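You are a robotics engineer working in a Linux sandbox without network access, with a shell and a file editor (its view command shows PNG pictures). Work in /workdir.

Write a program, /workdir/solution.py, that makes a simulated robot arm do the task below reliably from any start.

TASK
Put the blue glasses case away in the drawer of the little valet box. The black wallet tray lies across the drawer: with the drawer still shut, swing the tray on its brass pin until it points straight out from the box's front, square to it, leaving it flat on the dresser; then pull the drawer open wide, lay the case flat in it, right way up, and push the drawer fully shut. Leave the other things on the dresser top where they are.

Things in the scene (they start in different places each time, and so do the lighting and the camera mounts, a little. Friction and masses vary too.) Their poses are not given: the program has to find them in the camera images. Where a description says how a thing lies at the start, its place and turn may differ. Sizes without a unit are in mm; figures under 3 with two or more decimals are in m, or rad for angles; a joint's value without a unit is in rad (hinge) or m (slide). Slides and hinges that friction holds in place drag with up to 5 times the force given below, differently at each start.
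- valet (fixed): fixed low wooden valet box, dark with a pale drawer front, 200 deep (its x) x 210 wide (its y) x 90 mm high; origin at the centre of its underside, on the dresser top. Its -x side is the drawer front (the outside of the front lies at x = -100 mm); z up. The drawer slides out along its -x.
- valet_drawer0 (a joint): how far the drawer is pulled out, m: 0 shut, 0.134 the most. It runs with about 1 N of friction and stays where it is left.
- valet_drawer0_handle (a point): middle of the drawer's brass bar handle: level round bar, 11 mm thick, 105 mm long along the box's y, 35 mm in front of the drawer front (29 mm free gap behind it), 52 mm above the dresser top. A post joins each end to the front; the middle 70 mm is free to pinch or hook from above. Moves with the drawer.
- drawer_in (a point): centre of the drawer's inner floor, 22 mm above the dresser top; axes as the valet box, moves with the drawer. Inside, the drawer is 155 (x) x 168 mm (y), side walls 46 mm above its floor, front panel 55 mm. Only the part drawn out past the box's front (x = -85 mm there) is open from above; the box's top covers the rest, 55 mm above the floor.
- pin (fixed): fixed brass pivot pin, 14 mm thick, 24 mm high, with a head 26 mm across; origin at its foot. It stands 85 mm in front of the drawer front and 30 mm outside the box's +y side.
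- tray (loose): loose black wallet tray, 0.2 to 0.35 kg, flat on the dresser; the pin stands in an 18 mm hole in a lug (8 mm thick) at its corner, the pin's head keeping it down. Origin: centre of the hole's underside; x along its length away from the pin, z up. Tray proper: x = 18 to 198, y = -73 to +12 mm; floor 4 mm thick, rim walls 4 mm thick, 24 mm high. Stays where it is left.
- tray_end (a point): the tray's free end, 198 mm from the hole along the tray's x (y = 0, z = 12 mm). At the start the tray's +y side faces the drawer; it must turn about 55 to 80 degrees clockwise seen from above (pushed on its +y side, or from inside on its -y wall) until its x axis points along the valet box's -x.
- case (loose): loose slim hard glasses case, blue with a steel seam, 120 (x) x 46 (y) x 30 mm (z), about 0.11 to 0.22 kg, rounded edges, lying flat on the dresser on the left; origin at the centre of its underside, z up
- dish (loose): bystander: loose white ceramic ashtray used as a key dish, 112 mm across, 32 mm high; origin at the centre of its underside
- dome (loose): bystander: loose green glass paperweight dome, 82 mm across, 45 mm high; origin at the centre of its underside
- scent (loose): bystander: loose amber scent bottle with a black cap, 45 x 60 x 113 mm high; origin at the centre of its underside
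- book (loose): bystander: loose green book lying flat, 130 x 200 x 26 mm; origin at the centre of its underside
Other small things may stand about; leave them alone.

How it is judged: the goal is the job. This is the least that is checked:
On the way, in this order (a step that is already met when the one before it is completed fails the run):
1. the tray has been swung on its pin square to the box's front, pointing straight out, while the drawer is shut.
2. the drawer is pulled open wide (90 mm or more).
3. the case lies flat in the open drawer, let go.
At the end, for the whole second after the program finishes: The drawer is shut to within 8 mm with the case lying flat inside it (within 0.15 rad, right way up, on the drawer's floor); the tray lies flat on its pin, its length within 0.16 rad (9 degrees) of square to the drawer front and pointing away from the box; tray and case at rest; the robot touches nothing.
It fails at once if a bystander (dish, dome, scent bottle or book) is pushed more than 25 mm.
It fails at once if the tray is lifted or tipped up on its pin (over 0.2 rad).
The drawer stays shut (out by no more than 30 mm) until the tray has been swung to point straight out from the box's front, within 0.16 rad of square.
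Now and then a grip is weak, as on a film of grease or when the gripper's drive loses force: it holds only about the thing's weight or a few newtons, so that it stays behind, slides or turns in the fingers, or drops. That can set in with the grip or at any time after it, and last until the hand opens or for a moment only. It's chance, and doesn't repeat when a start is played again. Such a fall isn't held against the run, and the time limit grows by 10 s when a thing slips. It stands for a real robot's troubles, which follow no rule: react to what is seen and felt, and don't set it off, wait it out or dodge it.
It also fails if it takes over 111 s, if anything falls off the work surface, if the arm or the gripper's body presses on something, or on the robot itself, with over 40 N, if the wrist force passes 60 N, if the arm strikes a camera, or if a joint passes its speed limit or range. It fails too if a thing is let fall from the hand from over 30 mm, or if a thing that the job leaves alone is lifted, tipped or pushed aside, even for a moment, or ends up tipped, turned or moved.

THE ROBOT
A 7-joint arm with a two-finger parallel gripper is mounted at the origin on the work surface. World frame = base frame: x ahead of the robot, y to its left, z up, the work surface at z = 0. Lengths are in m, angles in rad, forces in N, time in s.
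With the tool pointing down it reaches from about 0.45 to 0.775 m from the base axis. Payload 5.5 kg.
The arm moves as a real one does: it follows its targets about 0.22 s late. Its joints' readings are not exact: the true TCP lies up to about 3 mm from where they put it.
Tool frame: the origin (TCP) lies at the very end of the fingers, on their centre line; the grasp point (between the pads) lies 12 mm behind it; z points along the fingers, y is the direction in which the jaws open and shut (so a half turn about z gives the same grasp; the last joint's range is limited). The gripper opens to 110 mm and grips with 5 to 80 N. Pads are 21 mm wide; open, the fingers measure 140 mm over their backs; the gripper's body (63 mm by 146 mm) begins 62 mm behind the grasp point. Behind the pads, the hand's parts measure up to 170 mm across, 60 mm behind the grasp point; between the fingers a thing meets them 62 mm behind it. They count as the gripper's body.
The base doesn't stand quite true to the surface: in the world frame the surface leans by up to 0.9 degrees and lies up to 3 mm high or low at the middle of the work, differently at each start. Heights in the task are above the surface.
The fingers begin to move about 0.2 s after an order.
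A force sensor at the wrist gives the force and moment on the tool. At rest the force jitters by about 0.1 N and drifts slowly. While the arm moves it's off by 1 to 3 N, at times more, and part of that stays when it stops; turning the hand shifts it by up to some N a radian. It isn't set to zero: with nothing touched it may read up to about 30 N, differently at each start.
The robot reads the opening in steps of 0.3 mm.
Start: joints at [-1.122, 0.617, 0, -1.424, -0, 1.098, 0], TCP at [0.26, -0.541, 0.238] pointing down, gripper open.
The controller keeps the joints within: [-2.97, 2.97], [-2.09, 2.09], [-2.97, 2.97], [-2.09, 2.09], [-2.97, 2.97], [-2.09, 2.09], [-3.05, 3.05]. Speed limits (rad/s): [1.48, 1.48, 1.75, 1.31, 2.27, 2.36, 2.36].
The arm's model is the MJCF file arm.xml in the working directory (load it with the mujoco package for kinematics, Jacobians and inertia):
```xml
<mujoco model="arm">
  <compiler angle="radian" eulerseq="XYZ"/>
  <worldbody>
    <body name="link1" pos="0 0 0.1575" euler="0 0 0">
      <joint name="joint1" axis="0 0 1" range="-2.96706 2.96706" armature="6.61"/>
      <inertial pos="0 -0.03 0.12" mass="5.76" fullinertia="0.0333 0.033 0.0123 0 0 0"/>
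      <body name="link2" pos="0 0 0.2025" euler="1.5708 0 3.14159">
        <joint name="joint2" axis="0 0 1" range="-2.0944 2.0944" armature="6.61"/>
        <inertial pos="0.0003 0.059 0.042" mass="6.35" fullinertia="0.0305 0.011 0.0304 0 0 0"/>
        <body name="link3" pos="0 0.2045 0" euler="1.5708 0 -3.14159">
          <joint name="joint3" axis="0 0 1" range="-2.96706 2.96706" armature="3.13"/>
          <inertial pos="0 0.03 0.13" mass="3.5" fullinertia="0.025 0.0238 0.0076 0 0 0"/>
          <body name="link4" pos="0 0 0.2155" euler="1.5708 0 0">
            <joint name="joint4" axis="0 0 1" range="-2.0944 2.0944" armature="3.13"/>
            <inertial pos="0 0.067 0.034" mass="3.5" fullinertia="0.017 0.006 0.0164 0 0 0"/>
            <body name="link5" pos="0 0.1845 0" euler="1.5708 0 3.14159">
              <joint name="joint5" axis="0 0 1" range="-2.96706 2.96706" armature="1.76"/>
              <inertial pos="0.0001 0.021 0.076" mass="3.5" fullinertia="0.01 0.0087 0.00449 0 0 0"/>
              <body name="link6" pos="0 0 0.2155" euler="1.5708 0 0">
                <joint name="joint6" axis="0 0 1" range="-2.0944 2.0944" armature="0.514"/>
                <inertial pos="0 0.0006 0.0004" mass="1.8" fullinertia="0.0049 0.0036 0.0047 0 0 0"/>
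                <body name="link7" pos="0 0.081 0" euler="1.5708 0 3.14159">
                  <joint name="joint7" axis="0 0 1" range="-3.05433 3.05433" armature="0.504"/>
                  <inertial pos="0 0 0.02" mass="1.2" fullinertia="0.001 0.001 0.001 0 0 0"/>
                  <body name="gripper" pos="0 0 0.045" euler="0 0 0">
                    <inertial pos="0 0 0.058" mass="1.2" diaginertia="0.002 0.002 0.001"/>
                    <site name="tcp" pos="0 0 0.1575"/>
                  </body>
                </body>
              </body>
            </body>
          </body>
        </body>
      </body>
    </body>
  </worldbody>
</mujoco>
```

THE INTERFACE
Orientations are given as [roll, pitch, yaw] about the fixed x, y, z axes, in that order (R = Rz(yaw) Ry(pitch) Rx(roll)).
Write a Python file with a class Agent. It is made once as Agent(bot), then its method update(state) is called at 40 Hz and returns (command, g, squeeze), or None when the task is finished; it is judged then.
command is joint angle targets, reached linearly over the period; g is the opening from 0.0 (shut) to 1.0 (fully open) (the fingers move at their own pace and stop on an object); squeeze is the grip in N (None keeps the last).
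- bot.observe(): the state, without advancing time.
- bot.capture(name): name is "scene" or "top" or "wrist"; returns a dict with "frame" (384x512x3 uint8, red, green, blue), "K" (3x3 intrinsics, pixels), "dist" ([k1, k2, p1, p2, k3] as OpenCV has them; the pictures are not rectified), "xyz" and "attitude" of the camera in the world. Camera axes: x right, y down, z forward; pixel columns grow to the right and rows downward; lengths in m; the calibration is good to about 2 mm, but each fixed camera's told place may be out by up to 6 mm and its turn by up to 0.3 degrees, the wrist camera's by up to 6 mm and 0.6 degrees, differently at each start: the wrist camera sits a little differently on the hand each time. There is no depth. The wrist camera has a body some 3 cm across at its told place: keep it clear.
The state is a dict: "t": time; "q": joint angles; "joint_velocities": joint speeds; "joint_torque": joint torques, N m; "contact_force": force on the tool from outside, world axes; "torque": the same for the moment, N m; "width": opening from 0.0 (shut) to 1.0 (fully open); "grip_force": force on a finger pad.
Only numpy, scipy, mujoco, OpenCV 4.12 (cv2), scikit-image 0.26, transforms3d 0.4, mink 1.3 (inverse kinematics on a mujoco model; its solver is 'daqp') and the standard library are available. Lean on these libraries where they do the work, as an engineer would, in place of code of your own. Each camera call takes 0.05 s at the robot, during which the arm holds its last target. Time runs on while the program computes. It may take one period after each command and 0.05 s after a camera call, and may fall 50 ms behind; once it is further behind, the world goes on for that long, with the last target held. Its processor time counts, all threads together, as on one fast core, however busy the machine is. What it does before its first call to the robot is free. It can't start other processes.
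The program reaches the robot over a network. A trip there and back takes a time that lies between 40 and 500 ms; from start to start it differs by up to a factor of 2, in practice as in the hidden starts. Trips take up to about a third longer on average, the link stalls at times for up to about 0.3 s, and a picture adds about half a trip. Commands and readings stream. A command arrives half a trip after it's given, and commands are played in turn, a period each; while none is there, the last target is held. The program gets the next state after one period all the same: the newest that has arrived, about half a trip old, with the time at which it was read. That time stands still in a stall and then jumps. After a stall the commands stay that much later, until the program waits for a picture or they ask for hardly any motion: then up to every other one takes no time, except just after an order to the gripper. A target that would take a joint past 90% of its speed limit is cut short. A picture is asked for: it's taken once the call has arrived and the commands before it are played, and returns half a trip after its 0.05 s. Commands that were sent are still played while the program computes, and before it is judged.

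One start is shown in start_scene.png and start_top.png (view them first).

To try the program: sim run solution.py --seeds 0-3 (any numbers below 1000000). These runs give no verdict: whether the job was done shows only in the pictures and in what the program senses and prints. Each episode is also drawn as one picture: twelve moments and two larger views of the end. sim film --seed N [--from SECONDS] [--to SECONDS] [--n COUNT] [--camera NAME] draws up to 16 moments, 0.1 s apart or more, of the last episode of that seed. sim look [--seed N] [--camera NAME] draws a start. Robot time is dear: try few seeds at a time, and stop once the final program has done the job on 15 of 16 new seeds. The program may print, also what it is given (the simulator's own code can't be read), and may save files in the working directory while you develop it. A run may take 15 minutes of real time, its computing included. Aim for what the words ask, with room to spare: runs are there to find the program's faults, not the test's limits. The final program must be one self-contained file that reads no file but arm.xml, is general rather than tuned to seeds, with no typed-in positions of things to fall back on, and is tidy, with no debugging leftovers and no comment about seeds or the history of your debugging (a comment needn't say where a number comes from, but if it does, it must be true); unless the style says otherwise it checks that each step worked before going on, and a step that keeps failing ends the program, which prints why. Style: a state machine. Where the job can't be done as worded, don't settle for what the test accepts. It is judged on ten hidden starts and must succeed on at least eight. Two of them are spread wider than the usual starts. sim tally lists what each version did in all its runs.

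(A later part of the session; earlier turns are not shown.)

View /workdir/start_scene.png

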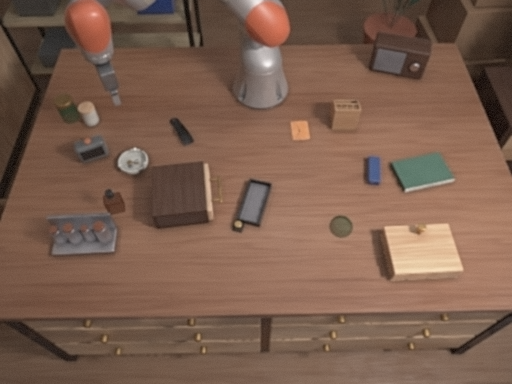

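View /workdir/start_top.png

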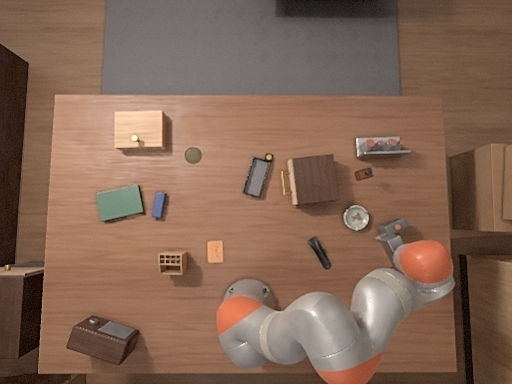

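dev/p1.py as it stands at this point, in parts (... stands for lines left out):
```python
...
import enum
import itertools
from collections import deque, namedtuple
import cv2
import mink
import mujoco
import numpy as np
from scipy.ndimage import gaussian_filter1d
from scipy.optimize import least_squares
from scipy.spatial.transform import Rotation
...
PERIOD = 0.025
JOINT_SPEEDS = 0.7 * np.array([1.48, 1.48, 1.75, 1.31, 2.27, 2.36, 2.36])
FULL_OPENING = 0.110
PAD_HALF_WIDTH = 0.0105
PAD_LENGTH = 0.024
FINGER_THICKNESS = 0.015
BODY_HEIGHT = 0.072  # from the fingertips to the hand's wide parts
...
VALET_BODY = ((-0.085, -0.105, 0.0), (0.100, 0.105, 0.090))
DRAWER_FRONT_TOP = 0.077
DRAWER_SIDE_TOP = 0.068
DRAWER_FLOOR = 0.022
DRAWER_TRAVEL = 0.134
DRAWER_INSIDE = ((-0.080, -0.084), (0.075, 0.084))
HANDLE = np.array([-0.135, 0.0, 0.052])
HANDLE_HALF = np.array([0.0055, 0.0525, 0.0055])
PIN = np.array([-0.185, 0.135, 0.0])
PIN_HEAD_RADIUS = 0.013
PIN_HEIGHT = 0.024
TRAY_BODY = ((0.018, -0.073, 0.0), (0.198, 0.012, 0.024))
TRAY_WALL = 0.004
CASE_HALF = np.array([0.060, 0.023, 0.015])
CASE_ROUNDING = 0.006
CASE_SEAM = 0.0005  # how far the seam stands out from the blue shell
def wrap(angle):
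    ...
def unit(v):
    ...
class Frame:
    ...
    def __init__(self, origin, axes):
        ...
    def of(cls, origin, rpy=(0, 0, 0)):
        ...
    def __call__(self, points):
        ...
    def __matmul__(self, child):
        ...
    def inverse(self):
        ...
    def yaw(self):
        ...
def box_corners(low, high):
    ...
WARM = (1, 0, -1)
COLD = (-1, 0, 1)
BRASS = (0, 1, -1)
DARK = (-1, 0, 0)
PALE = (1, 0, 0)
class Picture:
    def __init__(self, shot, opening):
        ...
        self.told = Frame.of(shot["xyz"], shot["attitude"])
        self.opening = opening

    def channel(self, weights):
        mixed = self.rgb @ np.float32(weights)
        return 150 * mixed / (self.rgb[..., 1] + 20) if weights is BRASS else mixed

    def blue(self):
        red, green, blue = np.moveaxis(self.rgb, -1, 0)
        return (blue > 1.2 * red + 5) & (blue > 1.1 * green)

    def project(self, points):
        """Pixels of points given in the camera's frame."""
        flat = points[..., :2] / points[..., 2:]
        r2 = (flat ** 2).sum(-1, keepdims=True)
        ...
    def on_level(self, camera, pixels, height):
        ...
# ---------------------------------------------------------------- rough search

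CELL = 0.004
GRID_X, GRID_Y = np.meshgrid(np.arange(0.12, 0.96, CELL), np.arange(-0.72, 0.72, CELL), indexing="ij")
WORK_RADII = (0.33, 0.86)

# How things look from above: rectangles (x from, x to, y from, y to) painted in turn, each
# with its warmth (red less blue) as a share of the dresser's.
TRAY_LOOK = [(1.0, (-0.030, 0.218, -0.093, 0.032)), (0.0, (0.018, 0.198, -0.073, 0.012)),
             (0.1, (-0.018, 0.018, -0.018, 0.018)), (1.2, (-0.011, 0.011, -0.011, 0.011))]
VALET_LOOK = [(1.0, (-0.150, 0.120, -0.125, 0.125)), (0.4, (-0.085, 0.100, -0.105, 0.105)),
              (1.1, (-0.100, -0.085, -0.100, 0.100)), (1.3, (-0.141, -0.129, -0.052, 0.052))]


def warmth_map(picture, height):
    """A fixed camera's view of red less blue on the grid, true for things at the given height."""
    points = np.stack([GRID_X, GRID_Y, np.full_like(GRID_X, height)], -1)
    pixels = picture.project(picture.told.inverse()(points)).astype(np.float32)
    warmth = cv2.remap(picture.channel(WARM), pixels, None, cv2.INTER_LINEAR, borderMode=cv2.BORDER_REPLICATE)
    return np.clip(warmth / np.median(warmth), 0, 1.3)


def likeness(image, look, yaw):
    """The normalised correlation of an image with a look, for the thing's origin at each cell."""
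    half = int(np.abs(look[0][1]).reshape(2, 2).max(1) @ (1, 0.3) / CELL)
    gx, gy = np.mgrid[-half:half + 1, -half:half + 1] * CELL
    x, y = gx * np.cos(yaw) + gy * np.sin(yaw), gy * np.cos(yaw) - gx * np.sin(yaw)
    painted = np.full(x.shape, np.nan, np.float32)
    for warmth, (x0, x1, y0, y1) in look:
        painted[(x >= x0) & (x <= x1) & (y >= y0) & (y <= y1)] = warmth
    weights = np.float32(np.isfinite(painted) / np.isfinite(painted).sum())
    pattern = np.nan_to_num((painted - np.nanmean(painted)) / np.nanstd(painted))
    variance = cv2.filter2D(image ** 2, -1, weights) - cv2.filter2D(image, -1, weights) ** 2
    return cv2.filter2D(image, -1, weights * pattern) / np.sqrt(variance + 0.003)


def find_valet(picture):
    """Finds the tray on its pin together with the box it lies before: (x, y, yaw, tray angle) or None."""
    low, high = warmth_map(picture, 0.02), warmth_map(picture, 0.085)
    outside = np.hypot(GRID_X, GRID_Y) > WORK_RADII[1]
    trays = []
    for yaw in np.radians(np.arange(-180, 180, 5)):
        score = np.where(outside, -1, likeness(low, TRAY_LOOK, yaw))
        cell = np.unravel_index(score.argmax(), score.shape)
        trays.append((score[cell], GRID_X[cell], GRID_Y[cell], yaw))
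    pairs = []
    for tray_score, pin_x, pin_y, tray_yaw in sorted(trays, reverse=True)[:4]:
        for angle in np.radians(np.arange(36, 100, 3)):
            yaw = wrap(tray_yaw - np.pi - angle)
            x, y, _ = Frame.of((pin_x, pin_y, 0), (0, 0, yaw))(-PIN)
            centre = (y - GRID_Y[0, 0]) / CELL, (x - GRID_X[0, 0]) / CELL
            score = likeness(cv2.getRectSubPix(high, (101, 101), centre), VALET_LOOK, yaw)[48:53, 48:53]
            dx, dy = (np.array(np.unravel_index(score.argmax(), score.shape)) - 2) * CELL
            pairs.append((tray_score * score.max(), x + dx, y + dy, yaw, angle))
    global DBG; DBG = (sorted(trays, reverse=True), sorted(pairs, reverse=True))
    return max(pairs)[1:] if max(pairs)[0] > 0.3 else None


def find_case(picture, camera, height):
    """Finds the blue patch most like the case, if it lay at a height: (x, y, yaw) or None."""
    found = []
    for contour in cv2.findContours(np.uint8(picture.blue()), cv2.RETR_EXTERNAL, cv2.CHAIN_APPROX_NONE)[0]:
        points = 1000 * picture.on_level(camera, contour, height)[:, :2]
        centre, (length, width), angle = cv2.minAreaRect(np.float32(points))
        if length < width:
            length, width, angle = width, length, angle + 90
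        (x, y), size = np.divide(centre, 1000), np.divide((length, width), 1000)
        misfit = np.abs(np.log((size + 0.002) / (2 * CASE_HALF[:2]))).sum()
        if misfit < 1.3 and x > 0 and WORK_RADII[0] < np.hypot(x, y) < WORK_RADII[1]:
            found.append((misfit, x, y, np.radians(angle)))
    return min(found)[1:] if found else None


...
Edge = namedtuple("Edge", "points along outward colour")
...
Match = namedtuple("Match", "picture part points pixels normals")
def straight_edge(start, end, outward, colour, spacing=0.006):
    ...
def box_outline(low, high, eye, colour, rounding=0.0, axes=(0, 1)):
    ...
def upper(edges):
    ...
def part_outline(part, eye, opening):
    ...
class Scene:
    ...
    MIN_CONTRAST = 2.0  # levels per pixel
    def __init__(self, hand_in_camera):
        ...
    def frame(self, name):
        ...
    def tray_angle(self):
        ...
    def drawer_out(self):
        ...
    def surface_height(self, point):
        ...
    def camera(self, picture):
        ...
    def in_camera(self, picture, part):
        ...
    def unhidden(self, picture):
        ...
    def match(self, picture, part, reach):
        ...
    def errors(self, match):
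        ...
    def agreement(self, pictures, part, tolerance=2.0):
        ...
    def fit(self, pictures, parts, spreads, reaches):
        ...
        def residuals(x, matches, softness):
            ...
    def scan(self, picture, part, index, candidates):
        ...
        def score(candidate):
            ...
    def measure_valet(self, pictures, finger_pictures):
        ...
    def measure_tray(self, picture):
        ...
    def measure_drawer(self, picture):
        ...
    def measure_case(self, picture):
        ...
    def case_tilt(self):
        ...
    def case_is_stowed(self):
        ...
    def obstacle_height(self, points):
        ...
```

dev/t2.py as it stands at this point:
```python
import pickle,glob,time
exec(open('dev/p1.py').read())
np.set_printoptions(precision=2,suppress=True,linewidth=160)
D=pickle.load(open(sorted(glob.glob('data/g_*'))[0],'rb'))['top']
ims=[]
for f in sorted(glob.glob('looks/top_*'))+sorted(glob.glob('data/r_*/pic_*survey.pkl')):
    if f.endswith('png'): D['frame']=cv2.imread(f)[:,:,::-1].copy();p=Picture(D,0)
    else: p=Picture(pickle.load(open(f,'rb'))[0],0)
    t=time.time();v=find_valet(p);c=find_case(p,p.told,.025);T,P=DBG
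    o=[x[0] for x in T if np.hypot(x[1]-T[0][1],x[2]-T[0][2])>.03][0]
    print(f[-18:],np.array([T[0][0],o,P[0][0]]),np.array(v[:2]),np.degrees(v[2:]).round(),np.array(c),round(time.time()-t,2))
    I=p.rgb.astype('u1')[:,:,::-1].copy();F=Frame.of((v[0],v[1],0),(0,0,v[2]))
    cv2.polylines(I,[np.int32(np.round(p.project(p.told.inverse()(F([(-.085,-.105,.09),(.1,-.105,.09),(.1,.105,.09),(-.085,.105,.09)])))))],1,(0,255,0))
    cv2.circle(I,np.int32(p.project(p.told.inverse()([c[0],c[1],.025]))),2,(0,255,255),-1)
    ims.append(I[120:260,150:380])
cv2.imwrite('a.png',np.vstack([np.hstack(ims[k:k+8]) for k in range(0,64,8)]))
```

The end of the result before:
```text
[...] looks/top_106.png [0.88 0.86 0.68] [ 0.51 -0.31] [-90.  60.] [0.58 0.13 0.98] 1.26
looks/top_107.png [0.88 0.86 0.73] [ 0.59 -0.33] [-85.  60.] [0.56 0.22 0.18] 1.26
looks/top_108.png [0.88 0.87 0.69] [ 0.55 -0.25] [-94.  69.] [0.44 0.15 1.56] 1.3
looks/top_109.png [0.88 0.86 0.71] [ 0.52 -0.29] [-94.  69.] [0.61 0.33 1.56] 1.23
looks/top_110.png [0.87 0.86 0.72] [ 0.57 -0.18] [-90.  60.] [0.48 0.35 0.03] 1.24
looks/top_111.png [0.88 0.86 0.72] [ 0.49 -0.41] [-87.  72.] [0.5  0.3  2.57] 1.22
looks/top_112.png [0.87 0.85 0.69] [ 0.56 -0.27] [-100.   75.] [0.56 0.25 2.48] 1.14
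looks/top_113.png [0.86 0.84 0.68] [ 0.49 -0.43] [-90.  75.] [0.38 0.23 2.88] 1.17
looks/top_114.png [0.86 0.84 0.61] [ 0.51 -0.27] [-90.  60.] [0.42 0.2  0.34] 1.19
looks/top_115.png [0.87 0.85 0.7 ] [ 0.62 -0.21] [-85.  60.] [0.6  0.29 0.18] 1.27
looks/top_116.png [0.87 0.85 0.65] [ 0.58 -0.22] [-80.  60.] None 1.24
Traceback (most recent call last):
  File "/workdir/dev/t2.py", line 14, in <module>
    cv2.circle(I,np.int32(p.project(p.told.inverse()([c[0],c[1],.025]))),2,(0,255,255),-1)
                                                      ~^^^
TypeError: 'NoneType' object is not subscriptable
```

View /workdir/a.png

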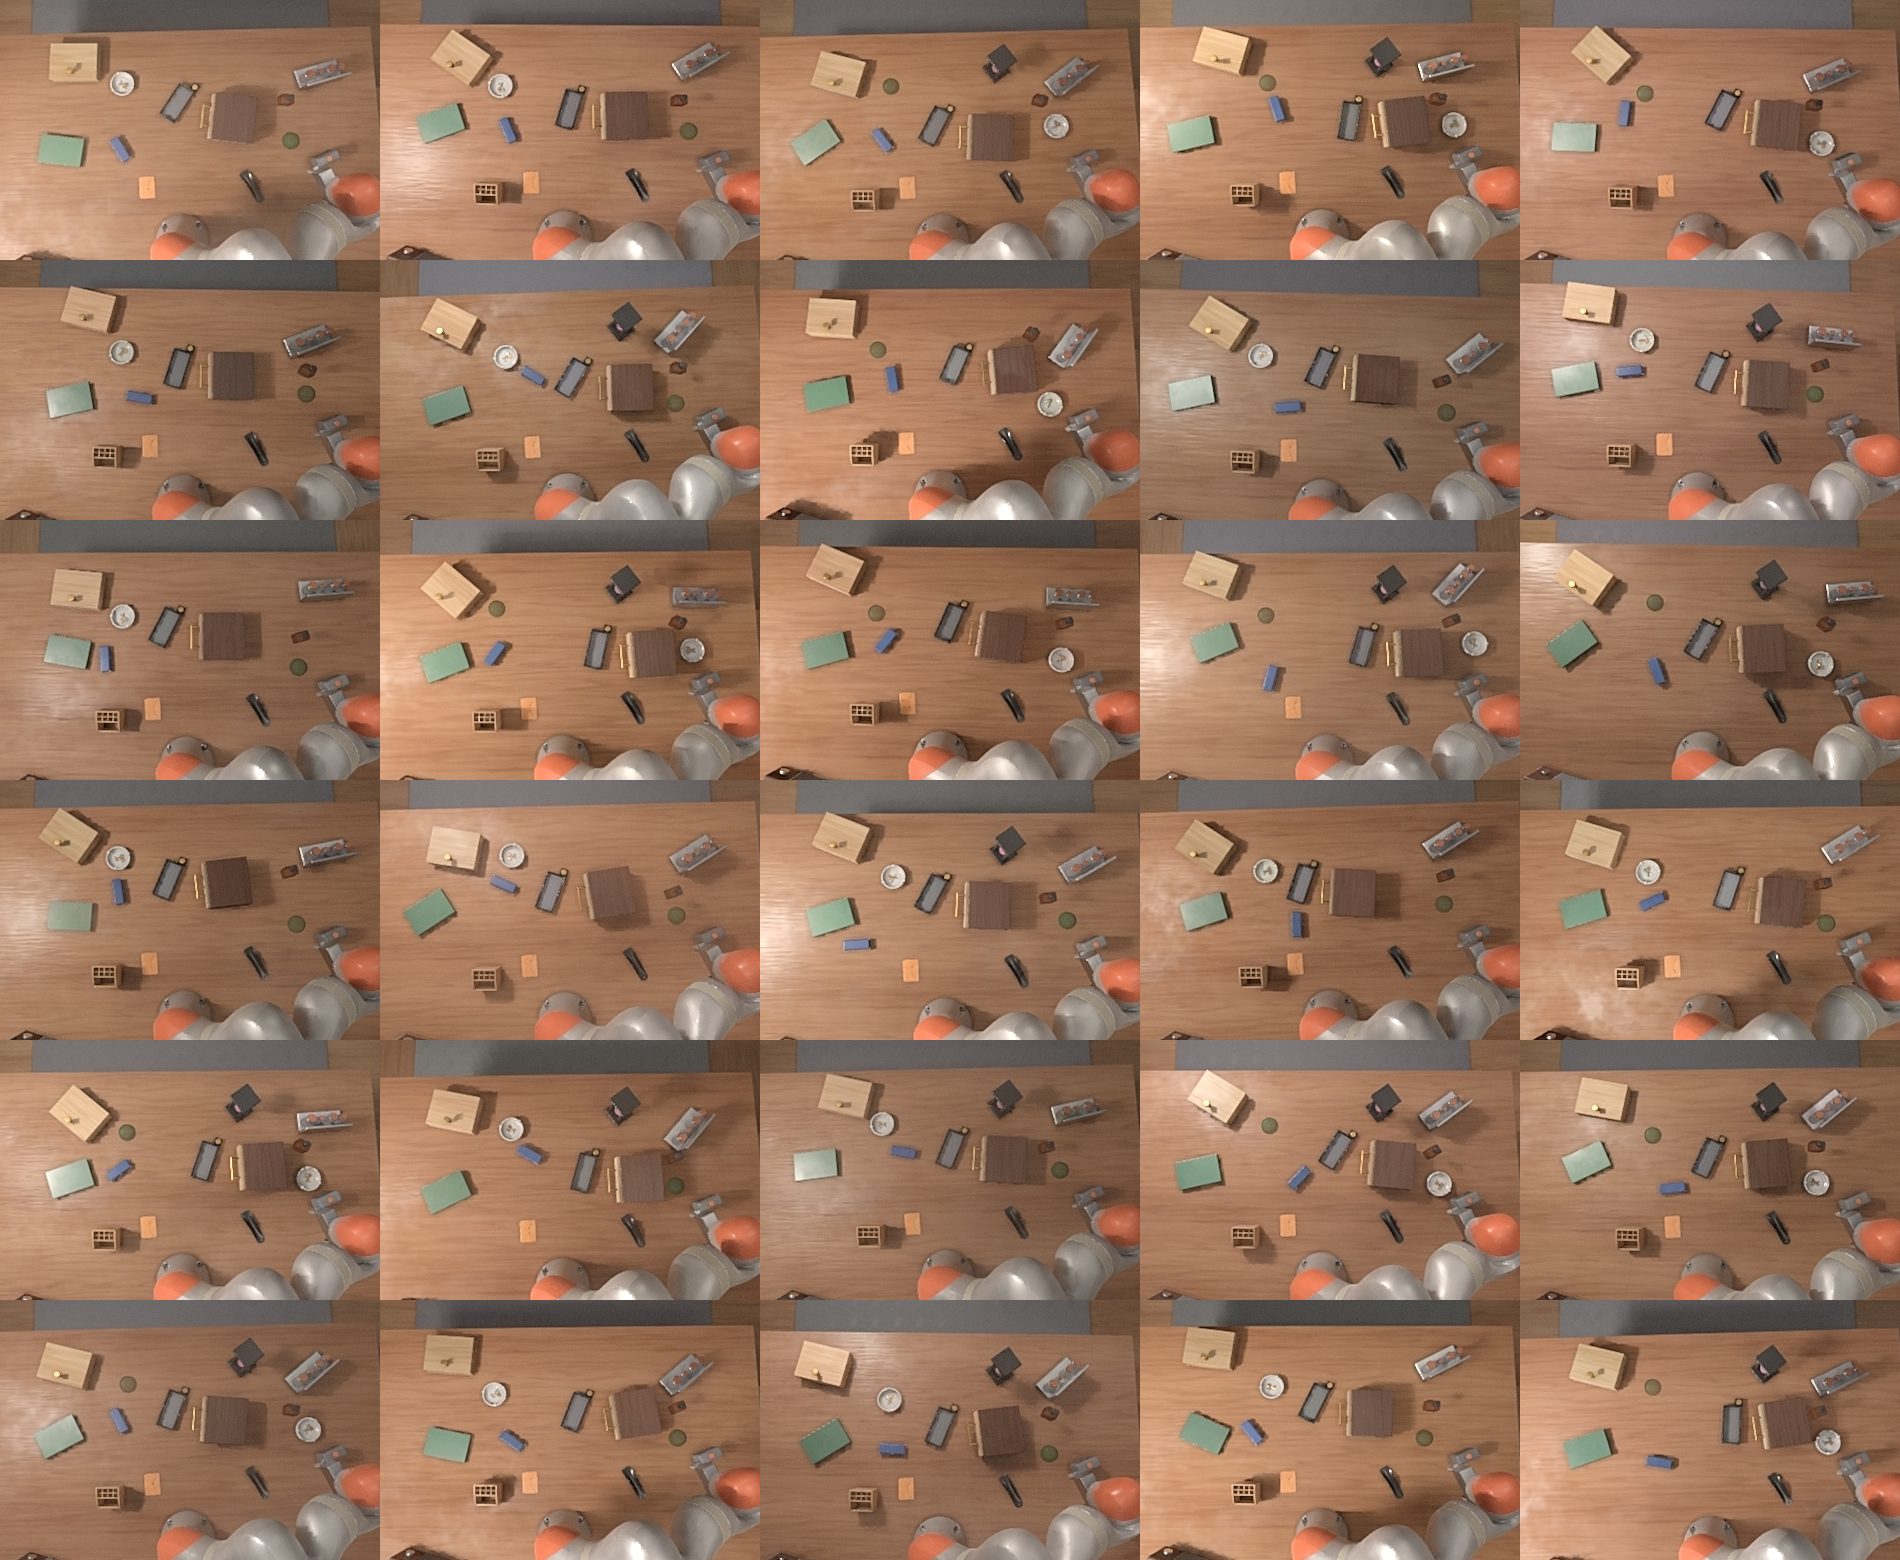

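```bash
cd /workdir; python - <<'E'
def rep(s,a,b):
    assert s.count(a)==1,a
    return s.replace(a,b)
s=open('dev/p1.py').read()
s=rep(s,'''    def blue(self):
        red, green, blue = np.moveaxis(self.rgb, -1, 0)
        return (blue > 1.2 * red + 5) & (blue > 1.1 * green)''','''    def blue(self, strength=0.15):
        red, green, blue = np.moveaxis(self.rgb, -1, 0)
        return (blue > (1 + strength) * red + 4) & (blue > (1.04 + strength / 3) * green)''')
s=rep(s,'''    found = []
    for contour in cv2.findContours(np.uint8(picture.blue()), cv2.RETR_EXTERNAL, cv2.CHAIN_APPROX_NONE)[0]:
''','''    # Glare can wash the blue out, so paler patches count too, at a penalty.
    patches = [(penalty, contour) for strength, penalty in ((0.25, 0.0), (0.12, 0.3), (0.0, 0.6))
               for contour in cv2.findContours(np.uint8(picture.blue(strength)), cv2.RETR_EXTERNAL,
                                               cv2.CHAIN_APPROX_SIMPLE)[0] if len(contour) > 3]
    found = []
    for penalty, contour in patches:
''')
s=rep(s,"misfit = np.abs(np.log((size + 0.002) / (2 * CASE_HALF[:2]))).sum()","misfit = penalty + np.abs(np.log((size + 0.004) / (2 * CASE_HALF[:2]))).sum()")
s=rep(s,"sorted(trays, reverse=True)[:4]","sorted(trays, reverse=True)[:6]")
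s=rep(s,"    return min(found)[1:] if found else None","    global DB2; DB2 = sorted(found)\n    return min(found)[1:] if found else None")
open('dev/p1.py','w').write(s)
E
sed -i 's/round(time.time()-t,2))/round(time.time()-t,2),np.array([DB2[0][0]]+[x[0] for x in DB2 if np.hypot(x[1]-c[0],x[2]-c[1])>.03]))/' dev/t2.py; python dev/t2.py
```

View /workdir/a.png

```text
looks/top_100.png [0.87 0.86 0.71] [ 0.56 -0.23] [-98.  63.] [0.43 0.28 0.57] 1.47 [0.77]
looks/top_101.png [0.87 0.85 0.72] [ 0.57 -0.28] [-90.  75.] [0.51 0.24 0.43] 1.34 [0.5]
looks/top_102.png [0.87 0.86 0.75] [ 0.47 -0.22] [-91.  66.] [0.47 0.27 0.67] 1.34 [0.76]
looks/top_103.png [0.87 0.85 0.7 ] [ 0.54 -0.38] [-85.  75.] [0.62 0.2  0.33] 1.34 [0.35]
looks/top_104.png [0.88 0.86 0.71] [ 0.53 -0.34] [-97.  72.] [0.59 0.35 3.04] 1.28 [0.6]
looks/top_105.png [0.87 0.85 0.77] [ 0.57 -0.23] [-90.  75.] [0.48 0.19 1.37] 1.34 [0.55]
looks/top_106.png [0.88 0.86 0.68] [ 0.51 -0.31] [-90.  60.] [0.58 0.13 0.98] 1.34 [0.62]
looks/top_107.png [0.88 0.86 0.73] [ 0.59 -0.33] [-85.  60.] [0.56 0.22 0.18] 1.29 [0.38]
looks/top_108.png [0.88 0.87 0.69] [ 0.55 -0.25] [-94.  69.] [0.44 0.15 1.58] 1.36 [0.38]
looks/top_109.png [0.88 0.86 0.71] [ 0.52 -0.29] [-94.  69.] [0.6  0.33 1.71] 1.35 [0.51]
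looks/top_110.png [0.87 0.86 0.72] [ 0.57 -0.18] [-90.  60.] [0.48 0.35 0.03] 1.34 [0.54]
looks/top_111.png [0.88 0.86 0.72] [ 0.49 -0.41] [-87.  72.] [0.5  0.3  2.51] 1.31 [0.49]
looks/top_112.png [0.87 0.85 0.69] [ 0.56 -0.27] [-100.   75.] [0.56 0.25 2.48] 1.33 [0.32]
looks/top_113.png [0.86 0.84 0.68] [ 0.49 -0.43] [-90.  75.] [0.38 0.23 2.89] 1.27 [0.6]
looks/top_114.png [0.86 0.84 0.61] [ 0.51 -0.27] [-90.  60.] [0.42 0.2  0.34] 1.35 [0.27]
looks/top_115.png [0.87 0.85 0.7 ] [ 0.62 -0.21] [-85.  60.] [0.6  0.29 0.14] 1.35 [0.56]
looks/top_116.png [0.87 0.85 0.65] [ 0.58 -0.22] [-80.  60.] [0.63 0.27 1.16] 1.33 [0.81]
looks/top_117.png [0.87 0.85 0.68] [ 0.53 -0.21] [-93.  63.] [0.36 0.38 1.65] 1.35 [0.59]
looks/top_118.png [0.87 0.82 0.69] [ 0.58 -0.14] [-95.  75.] [0.45 0.11 0.  ] 1.32 [0.6]
looks/top_119.png [0.89 0.86 0.71] [ 0.54 -0.36] [-98.  78.] [0.55 0.22 2.  ] 1.37 [0.34]
looks/top_120.png [0.87 0.86 0.68] [ 0.52 -0.37] [-89.  69.] [0.51 0.29 2.25] 1.38 [0.52]
looks/top_121.png [0.87 0.85 0.7 ] [ 0.47 -0.35] [-90.  75.] [0.59 0.15 1.1 ] 1.46 [0.55]
looks/top_122.png [0.87 0.85 0.72] [ 0.55 -0.29] [-94.  69.] [0.6  0.17 1.38] 1.45 [0.74]
looks/top_123.png [0.87 0.85 0.67] [ 0.52 -0.32] [-96.  66.] [0.48 0.1  2.41] 1.36 [0.57]
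looks/top_124.png [0.88 0.86 0.64] [ 0.53 -0.29] [-85.  60.] [0.43 0.13 1.57] 1.43 [0.38]
looks/top_125.png [0.86 0.85 0.7 ] [ 0.55 -0.2 ] [-95.  75.] [0.56 0.29 0.48] 1.34 [0.7]
looks/top_126.png [0.88 0.86 0.69] [ 0.58 -0.33] [-80.  60.] [0.46 0.22 0.96] 1.25 [0.65]
looks/top_127.png [0.87 0.85 0.62] [ 0.49 -0.26] [-86.  66.] [0.43 0.22 1.56] 1.3 [0.66]
looks/top_128.png [0.88 0.86 0.75] [ 0.59 -0.22] [-91.  66.] [0.5  0.32 0.67] 1.3 [0.38]
looks/top_129.png [0.87 0.85 0.68] [ 0.54 -0.38] [-83.  78.] [0.37 0.19 1.39] 1.3 [0.42]
looks/top_130.png [0.87 0.85 0.66] [ 0.43 -0.39] [-93.  78.] [0.53 0.13 1.21] 1.34 [0.51]
looks/top_131.png [0.87 0.85 0.73] [ 0.51 -0.29] [-97.  72.] [0.55 0.18 1.24] 1.37 [0.54]
looks/top_132.png [0.87 0.86 0.71] [ 0.53 -0.21] [-83.  78.] [0.54 0.38 0.18] 1.28 [0.65]
looks/top_133.png [0.87 0.85 0.73] [ 0.52 -0.36] [-90.  75.] [0.53 0.32 1.89] 1.27 [0.65]
looks/top_134.png [0.87 0.84 0.69] [ 0.53 -0.28] [-86.  66.] [0.41 0.31 2.21] 1.27 [0.44]
looks/top_135.png [0.85 0.84 0.68] [ 0.6  -0.18] [-83.  63.] [0.4  0.36 2.69] 1.25 [0.5]
looks/top_136.png [0.87 0.86 0.71] [ 0.58 -0.3 ] [-90.  60.] [0.49 0.23 2.69] 1.28 [0.42]
looks/top_137.png [0.88 0.86 0.69] [ 0.57 -0.42] [-88.  78.] [0.51 0.25 0.14] 1.26 [0.47]
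looks/top_138.png [0.86 0.84 0.72] [ 0.61 -0.24] [-83.  63.] [0.42 0.22 2.26] 1.27 [0.8]
looks/top_139.png [0.87 0.85 0.71] [ 0.51 -0.31] [-100.   60.] [0.55 0.29 1.24] 1.26 [0.65]
looks/top_140.png [0.86 0.85 0.6 ] [ 0.54 -0.19] [-97.  72.] [0.58 0.34 1.18] 1.18 [0.47]
looks/top_141.png [0.87 0.85 0.69] [ 0.55 -0.27] [-96.  66.] [0.5  0.27 0.7 ] 1.18 [0.28]
looks/top_142.png [0.86 0.84 0.63] [ 0.6  -0.36] [-83.  78.] [0.51 0.29 0.53] 1.18 [0.6]
looks/top_143.png [0.86 0.86 0.64] [ 0.59 -0.17] [-88.  78.] [0.58 0.24 0.01] 1.19 [0.6]
looks/top_144.png [0.87 0.85 0.66] [ 0.5  -0.31] [-96.  66.] [0.49 0.18 2.68] 1.17 [0.71]
looks/top_145.png [0.88 0.85 0.62] [ 0.45 -0.33] [-99.  69.] [0.51 0.19 1.42] 1.22 [0.37]
looks/top_146.png [0.86 0.84 0.68] [ 0.54 -0.27] [-93.  63.] [0.37 0.23 1.37] 1.2 [0.68]
looks/top_147.png [0.87 0.86 0.69] [ 0.52 -0.37] [-90.  60.] [0.36 0.2  2.58] 1.23 [0.35]
looks/top_148.png [0.87 0.85 0.54] [ 0.46 -0.2 ] [-94.  84.] [0.53 0.17 2.96] 1.25 [0.43]
looks/top_149.png [0.87 0.86 0.69] [ 0.5  -0.31] [-88.  63.] [0.49 0.27 0.3 ] 1.32 [0.54]
looks/top_150.png [0.88 0.85 0.74] [ 0.5  -0.22] [-94.  69.] [0.55 0.37 1.27] 1.33 [0.55]
looks/top_151.png [0.88 0.86 0.71] [ 0.49 -0.4 ] [-88.  78.] [0.59 0.14 0.3 ] 1.32 [0.9]
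looks/top_152.png [0.88 0.86 0.76] [ 0.51 -0.23] [-90.  75.] [0.43 0.29 0.6 ] 1.3 [0.62]
looks/top_153.png [0.87 0.86 0.58] [ 0.55 -0.29] [-94.  69.] [0.48 0.26 1.56] 1.29 [0.8]
looks/top_154.png [0.87 0.85 0.71] [ 0.5  -0.32] [-96.  81.] [0.6  0.32 1.24] 1.32 [0.32]
looks/top_155.png [0.87 0.86 0.66] [ 0.54 -0.25] [-90.  75.] [0.53 0.17 2.54] 1.37 [0.28]
looks/top_156.png [0.87 0.85 0.71] [ 0.45 -0.23] [-96.  66.] [0.4  0.21 2.91] 1.33 [0.51]
looks/top_157.png [0.88 0.86 0.56] [ 0.52 -0.3 ] [-98.  63.] [0.43 0.41 1.56] 1.35 [0.33]
looks/top_158.png [0.87 0.86 0.68] [ 0.49 -0.27] [-90.  60.] [0.46 0.31 0.02] 1.44 [0.85]
looks/top_159.png [0.88 0.86 0.71] [ 0.53 -0.21] [-92.  57.] [0.5  0.23 1.32] 1.33 [0.38]
/pic_02_survey.pkl [0.87 0.86 0.74] [ 0.58 -0.29] [-81.  66.] [0.4  0.2  2.07] 1.43 [0.38]
/pic_02_survey.pkl [0.87 0.85 0.66] [ 0.54 -0.35] [-92.  72.] [0.44 0.27 0.11] 1.38 [0.27]
/pic_02_survey.pkl [0.86 0.85 0.61] [ 0.5  -0.13] [-93.  63.] [0.43 0.36 1.74] 1.41 [0.24]
/pic_05_survey.pkl [0.87 0.85 0.6 ] [ 0.5  -0.13] [-93.  63.] [0.43 0.36 1.74] 1.39 [0.24]
/pic_02_survey.pkl [0.87 0.85 0.73] [ 0.5  -0.19] [-98.  63.] [0.47 0.39 0.95] 1.34 [0.58]
/pic_02_survey.pkl [0.87 0.84 0.71] [ 0.54 -0.19] [-99.  69.] [0.46 0.25 2.77] 1.37 [0.3]
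```

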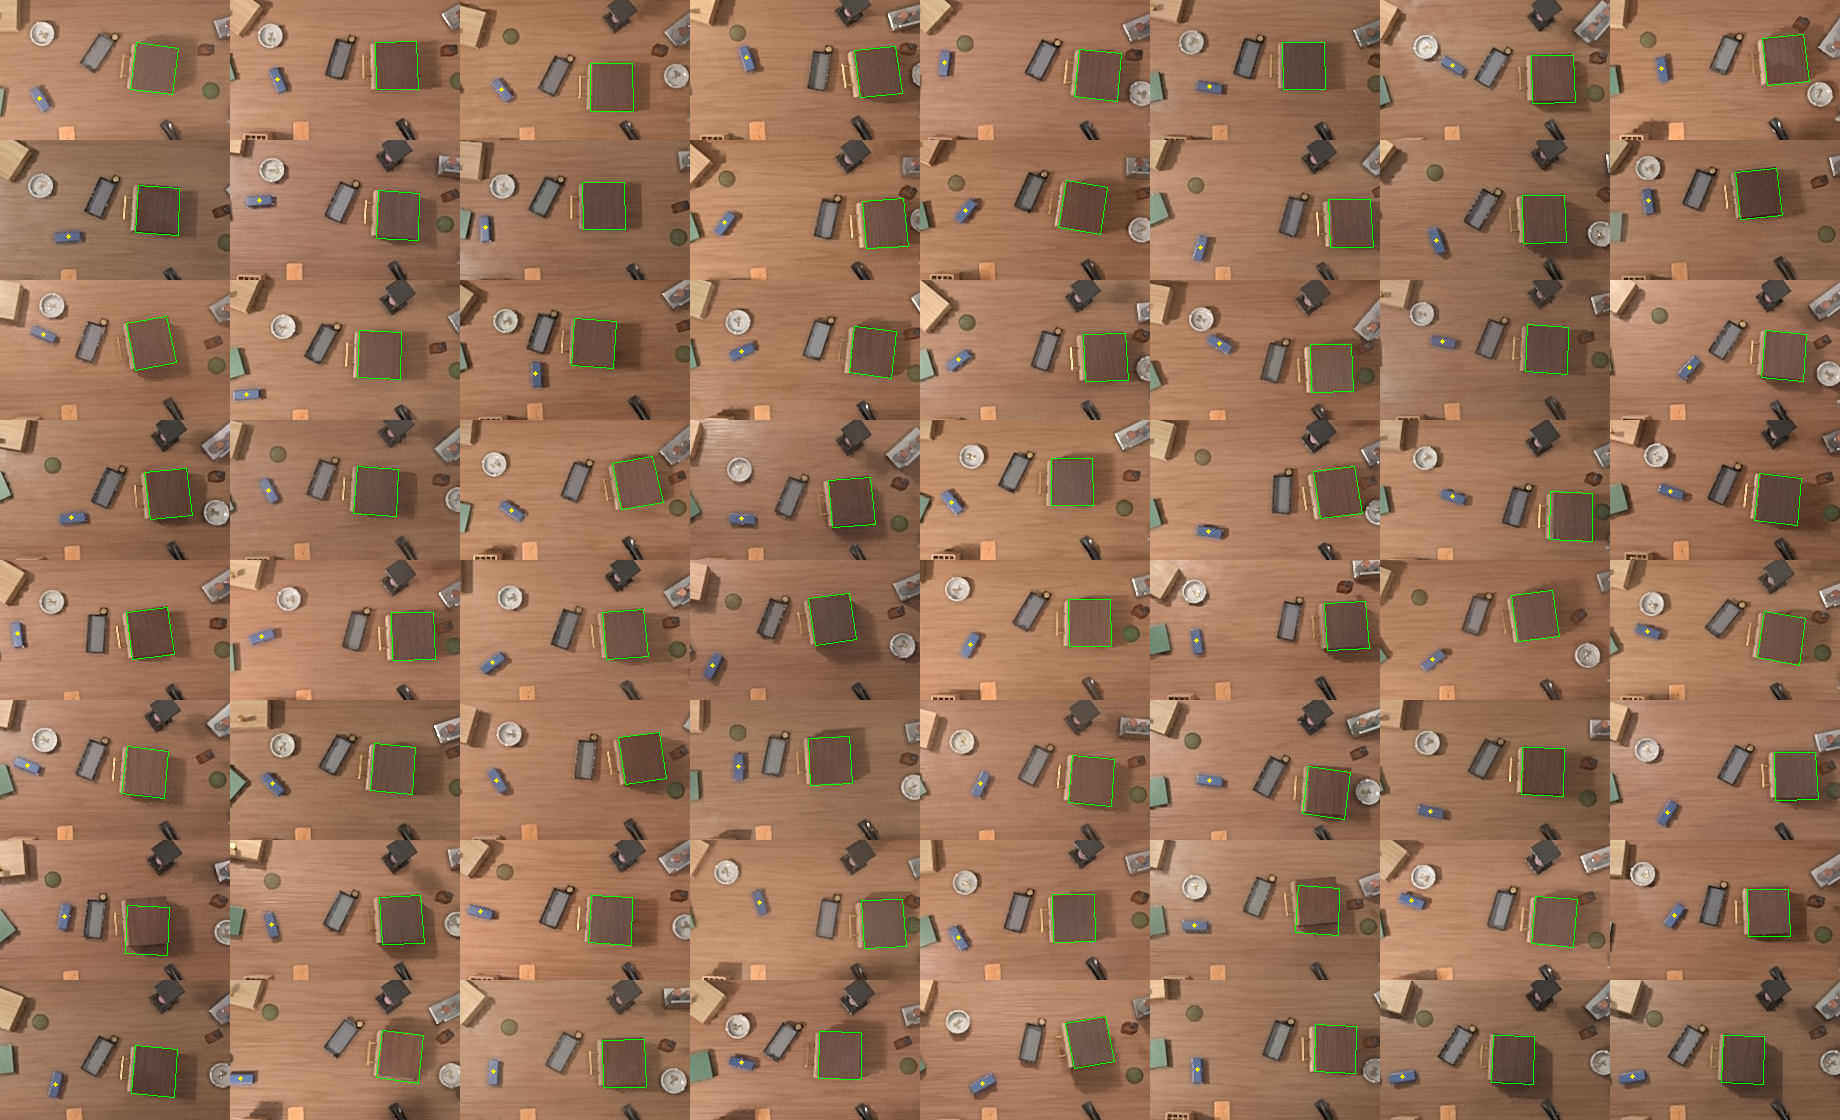

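```bash
cd /workdir; python - <<'E'
def rep(s,a,b):
    assert s.count(a)==1,a
    return s.replace(a,b)
s=open('dev/p1.py').read()
s=rep(s,'''def warmth_map(picture, height):
    """A fixed camera's view of red less blue on the grid, true for things at the given height."""''','''def plan_view(picture, colour, height):
    """A colour as a share of the dresser's, on the grid; true in place for things at the given height."""''')
s=rep(s,'''    warmth = cv2.remap(picture.channel(WARM), pixels, None, cv2.INTER_LINEAR, borderMode=cv2.BORDER_REPLICATE)
    return np.clip(warmth / np.median(warmth), 0, 1.3)''','''    view = cv2.remap(picture.channel(colour), pixels, None, cv2.INTER_LINEAR, borderMode=cv2.BORDER_REPLICATE)
    return np.clip(view / np.median(view), 0, 1.3)''')
s=rep(s,"warmth_map(picture, 0.02), warmth_map(picture, 0.085)","plan_view(picture, WARM, 0.02), plan_view(picture, BRASS, 0.085)")
s=rep(s,"# with its warmth (red less blue) as a share of the dresser's.","# with its colour (WARM for the tray, BRASS for the valet) as a share of the dresser's.")
s=rep(s,"    for warmth, (x0","    for shade, (x0");s=rep(s,"y1)] = warmth","y1)] = shade")
open('dev/p1.py','w').write(s)
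E
cat > dev/t3.py <<'E'
import pickle,glob,time,sys
exec(open('dev/p1.py').read())
np.set_printoptions(precision=2,suppress=True,linewidth=160)
D=pickle.load(open(sorted(glob.glob('data/g_*'))[0],'rb'))['top']
ims=[];sc=[]
for f in sorted(glob.glob('looks/top_*')):
    D['frame']=cv2.imread(f)[:,:,::-1].copy();p=Picture(D,0)
    v=find_valet(p);sc.append(DBG[1][0][0]);F=Frame.of((v[0],v[1],0),(0,0,v[2]))
    I=cv2.resize(D['frame'][:,:,::-1],None,fx=1.5,fy=1.5,interpolation=cv2.INTER_CUBIC)
    def pl(P,c):cv2.polylines(I,[np.int32(np.round((p.project(p.told.inverse()(P))+.5)*1.5-.5))],1,c)
    pl(F([(-.085,-.105,.09),(.1,-.105,.09),(.1,.105,.09),(-.085,.105,.09)]),(0,255,0))
    T=lambda a:F@Frame.of(PIN,(0,0,np.pi+a))
    pl(T(0)([(.018,-.073,.024),(.198,-.073,.024),(.198,.012,.024),(.018,.012,.024)]),(0,255,255))
    pl(np.array([T(a)((.198,-.073,.024)) for a in np.r_[np.linspace(0,v[3],9),np.linspace(v[3],0,9)]]),(0,255,255))
    I=I[180:380,250:550].copy();cv2.putText(I,f[-7:-4],(3,195),0,.5,(255,255,255));ims.append(I)
print(np.sort(sc))
cv2.imwrite('a.png',np.vstack([np.hstack(ims[k:k+6]) for k in range(0,60,6)]))
E
python dev/t3.py
```

View /workdir/a.png

```text
[0.6  0.6  0.61 0.62 0.62 0.63 0.65 0.65 0.65 0.65 0.66 0.66 0.66 0.67 0.68 0.68 0.68 0.68 0.68 0.69 0.69 0.69 0.69 0.7  0.7  0.7  0.7  0.7  0.7  0.7  0.7
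 0.7  0.7  0.7  0.71 0.71 0.71 0.71 0.71 0.71 0.71 0.72 0.72 0.72 0.72 0.73 0.73 0.73 0.73 0.73 0.73 0.73 0.73 0.73 0.73 0.74 0.74 0.74 0.74 0.76]
```

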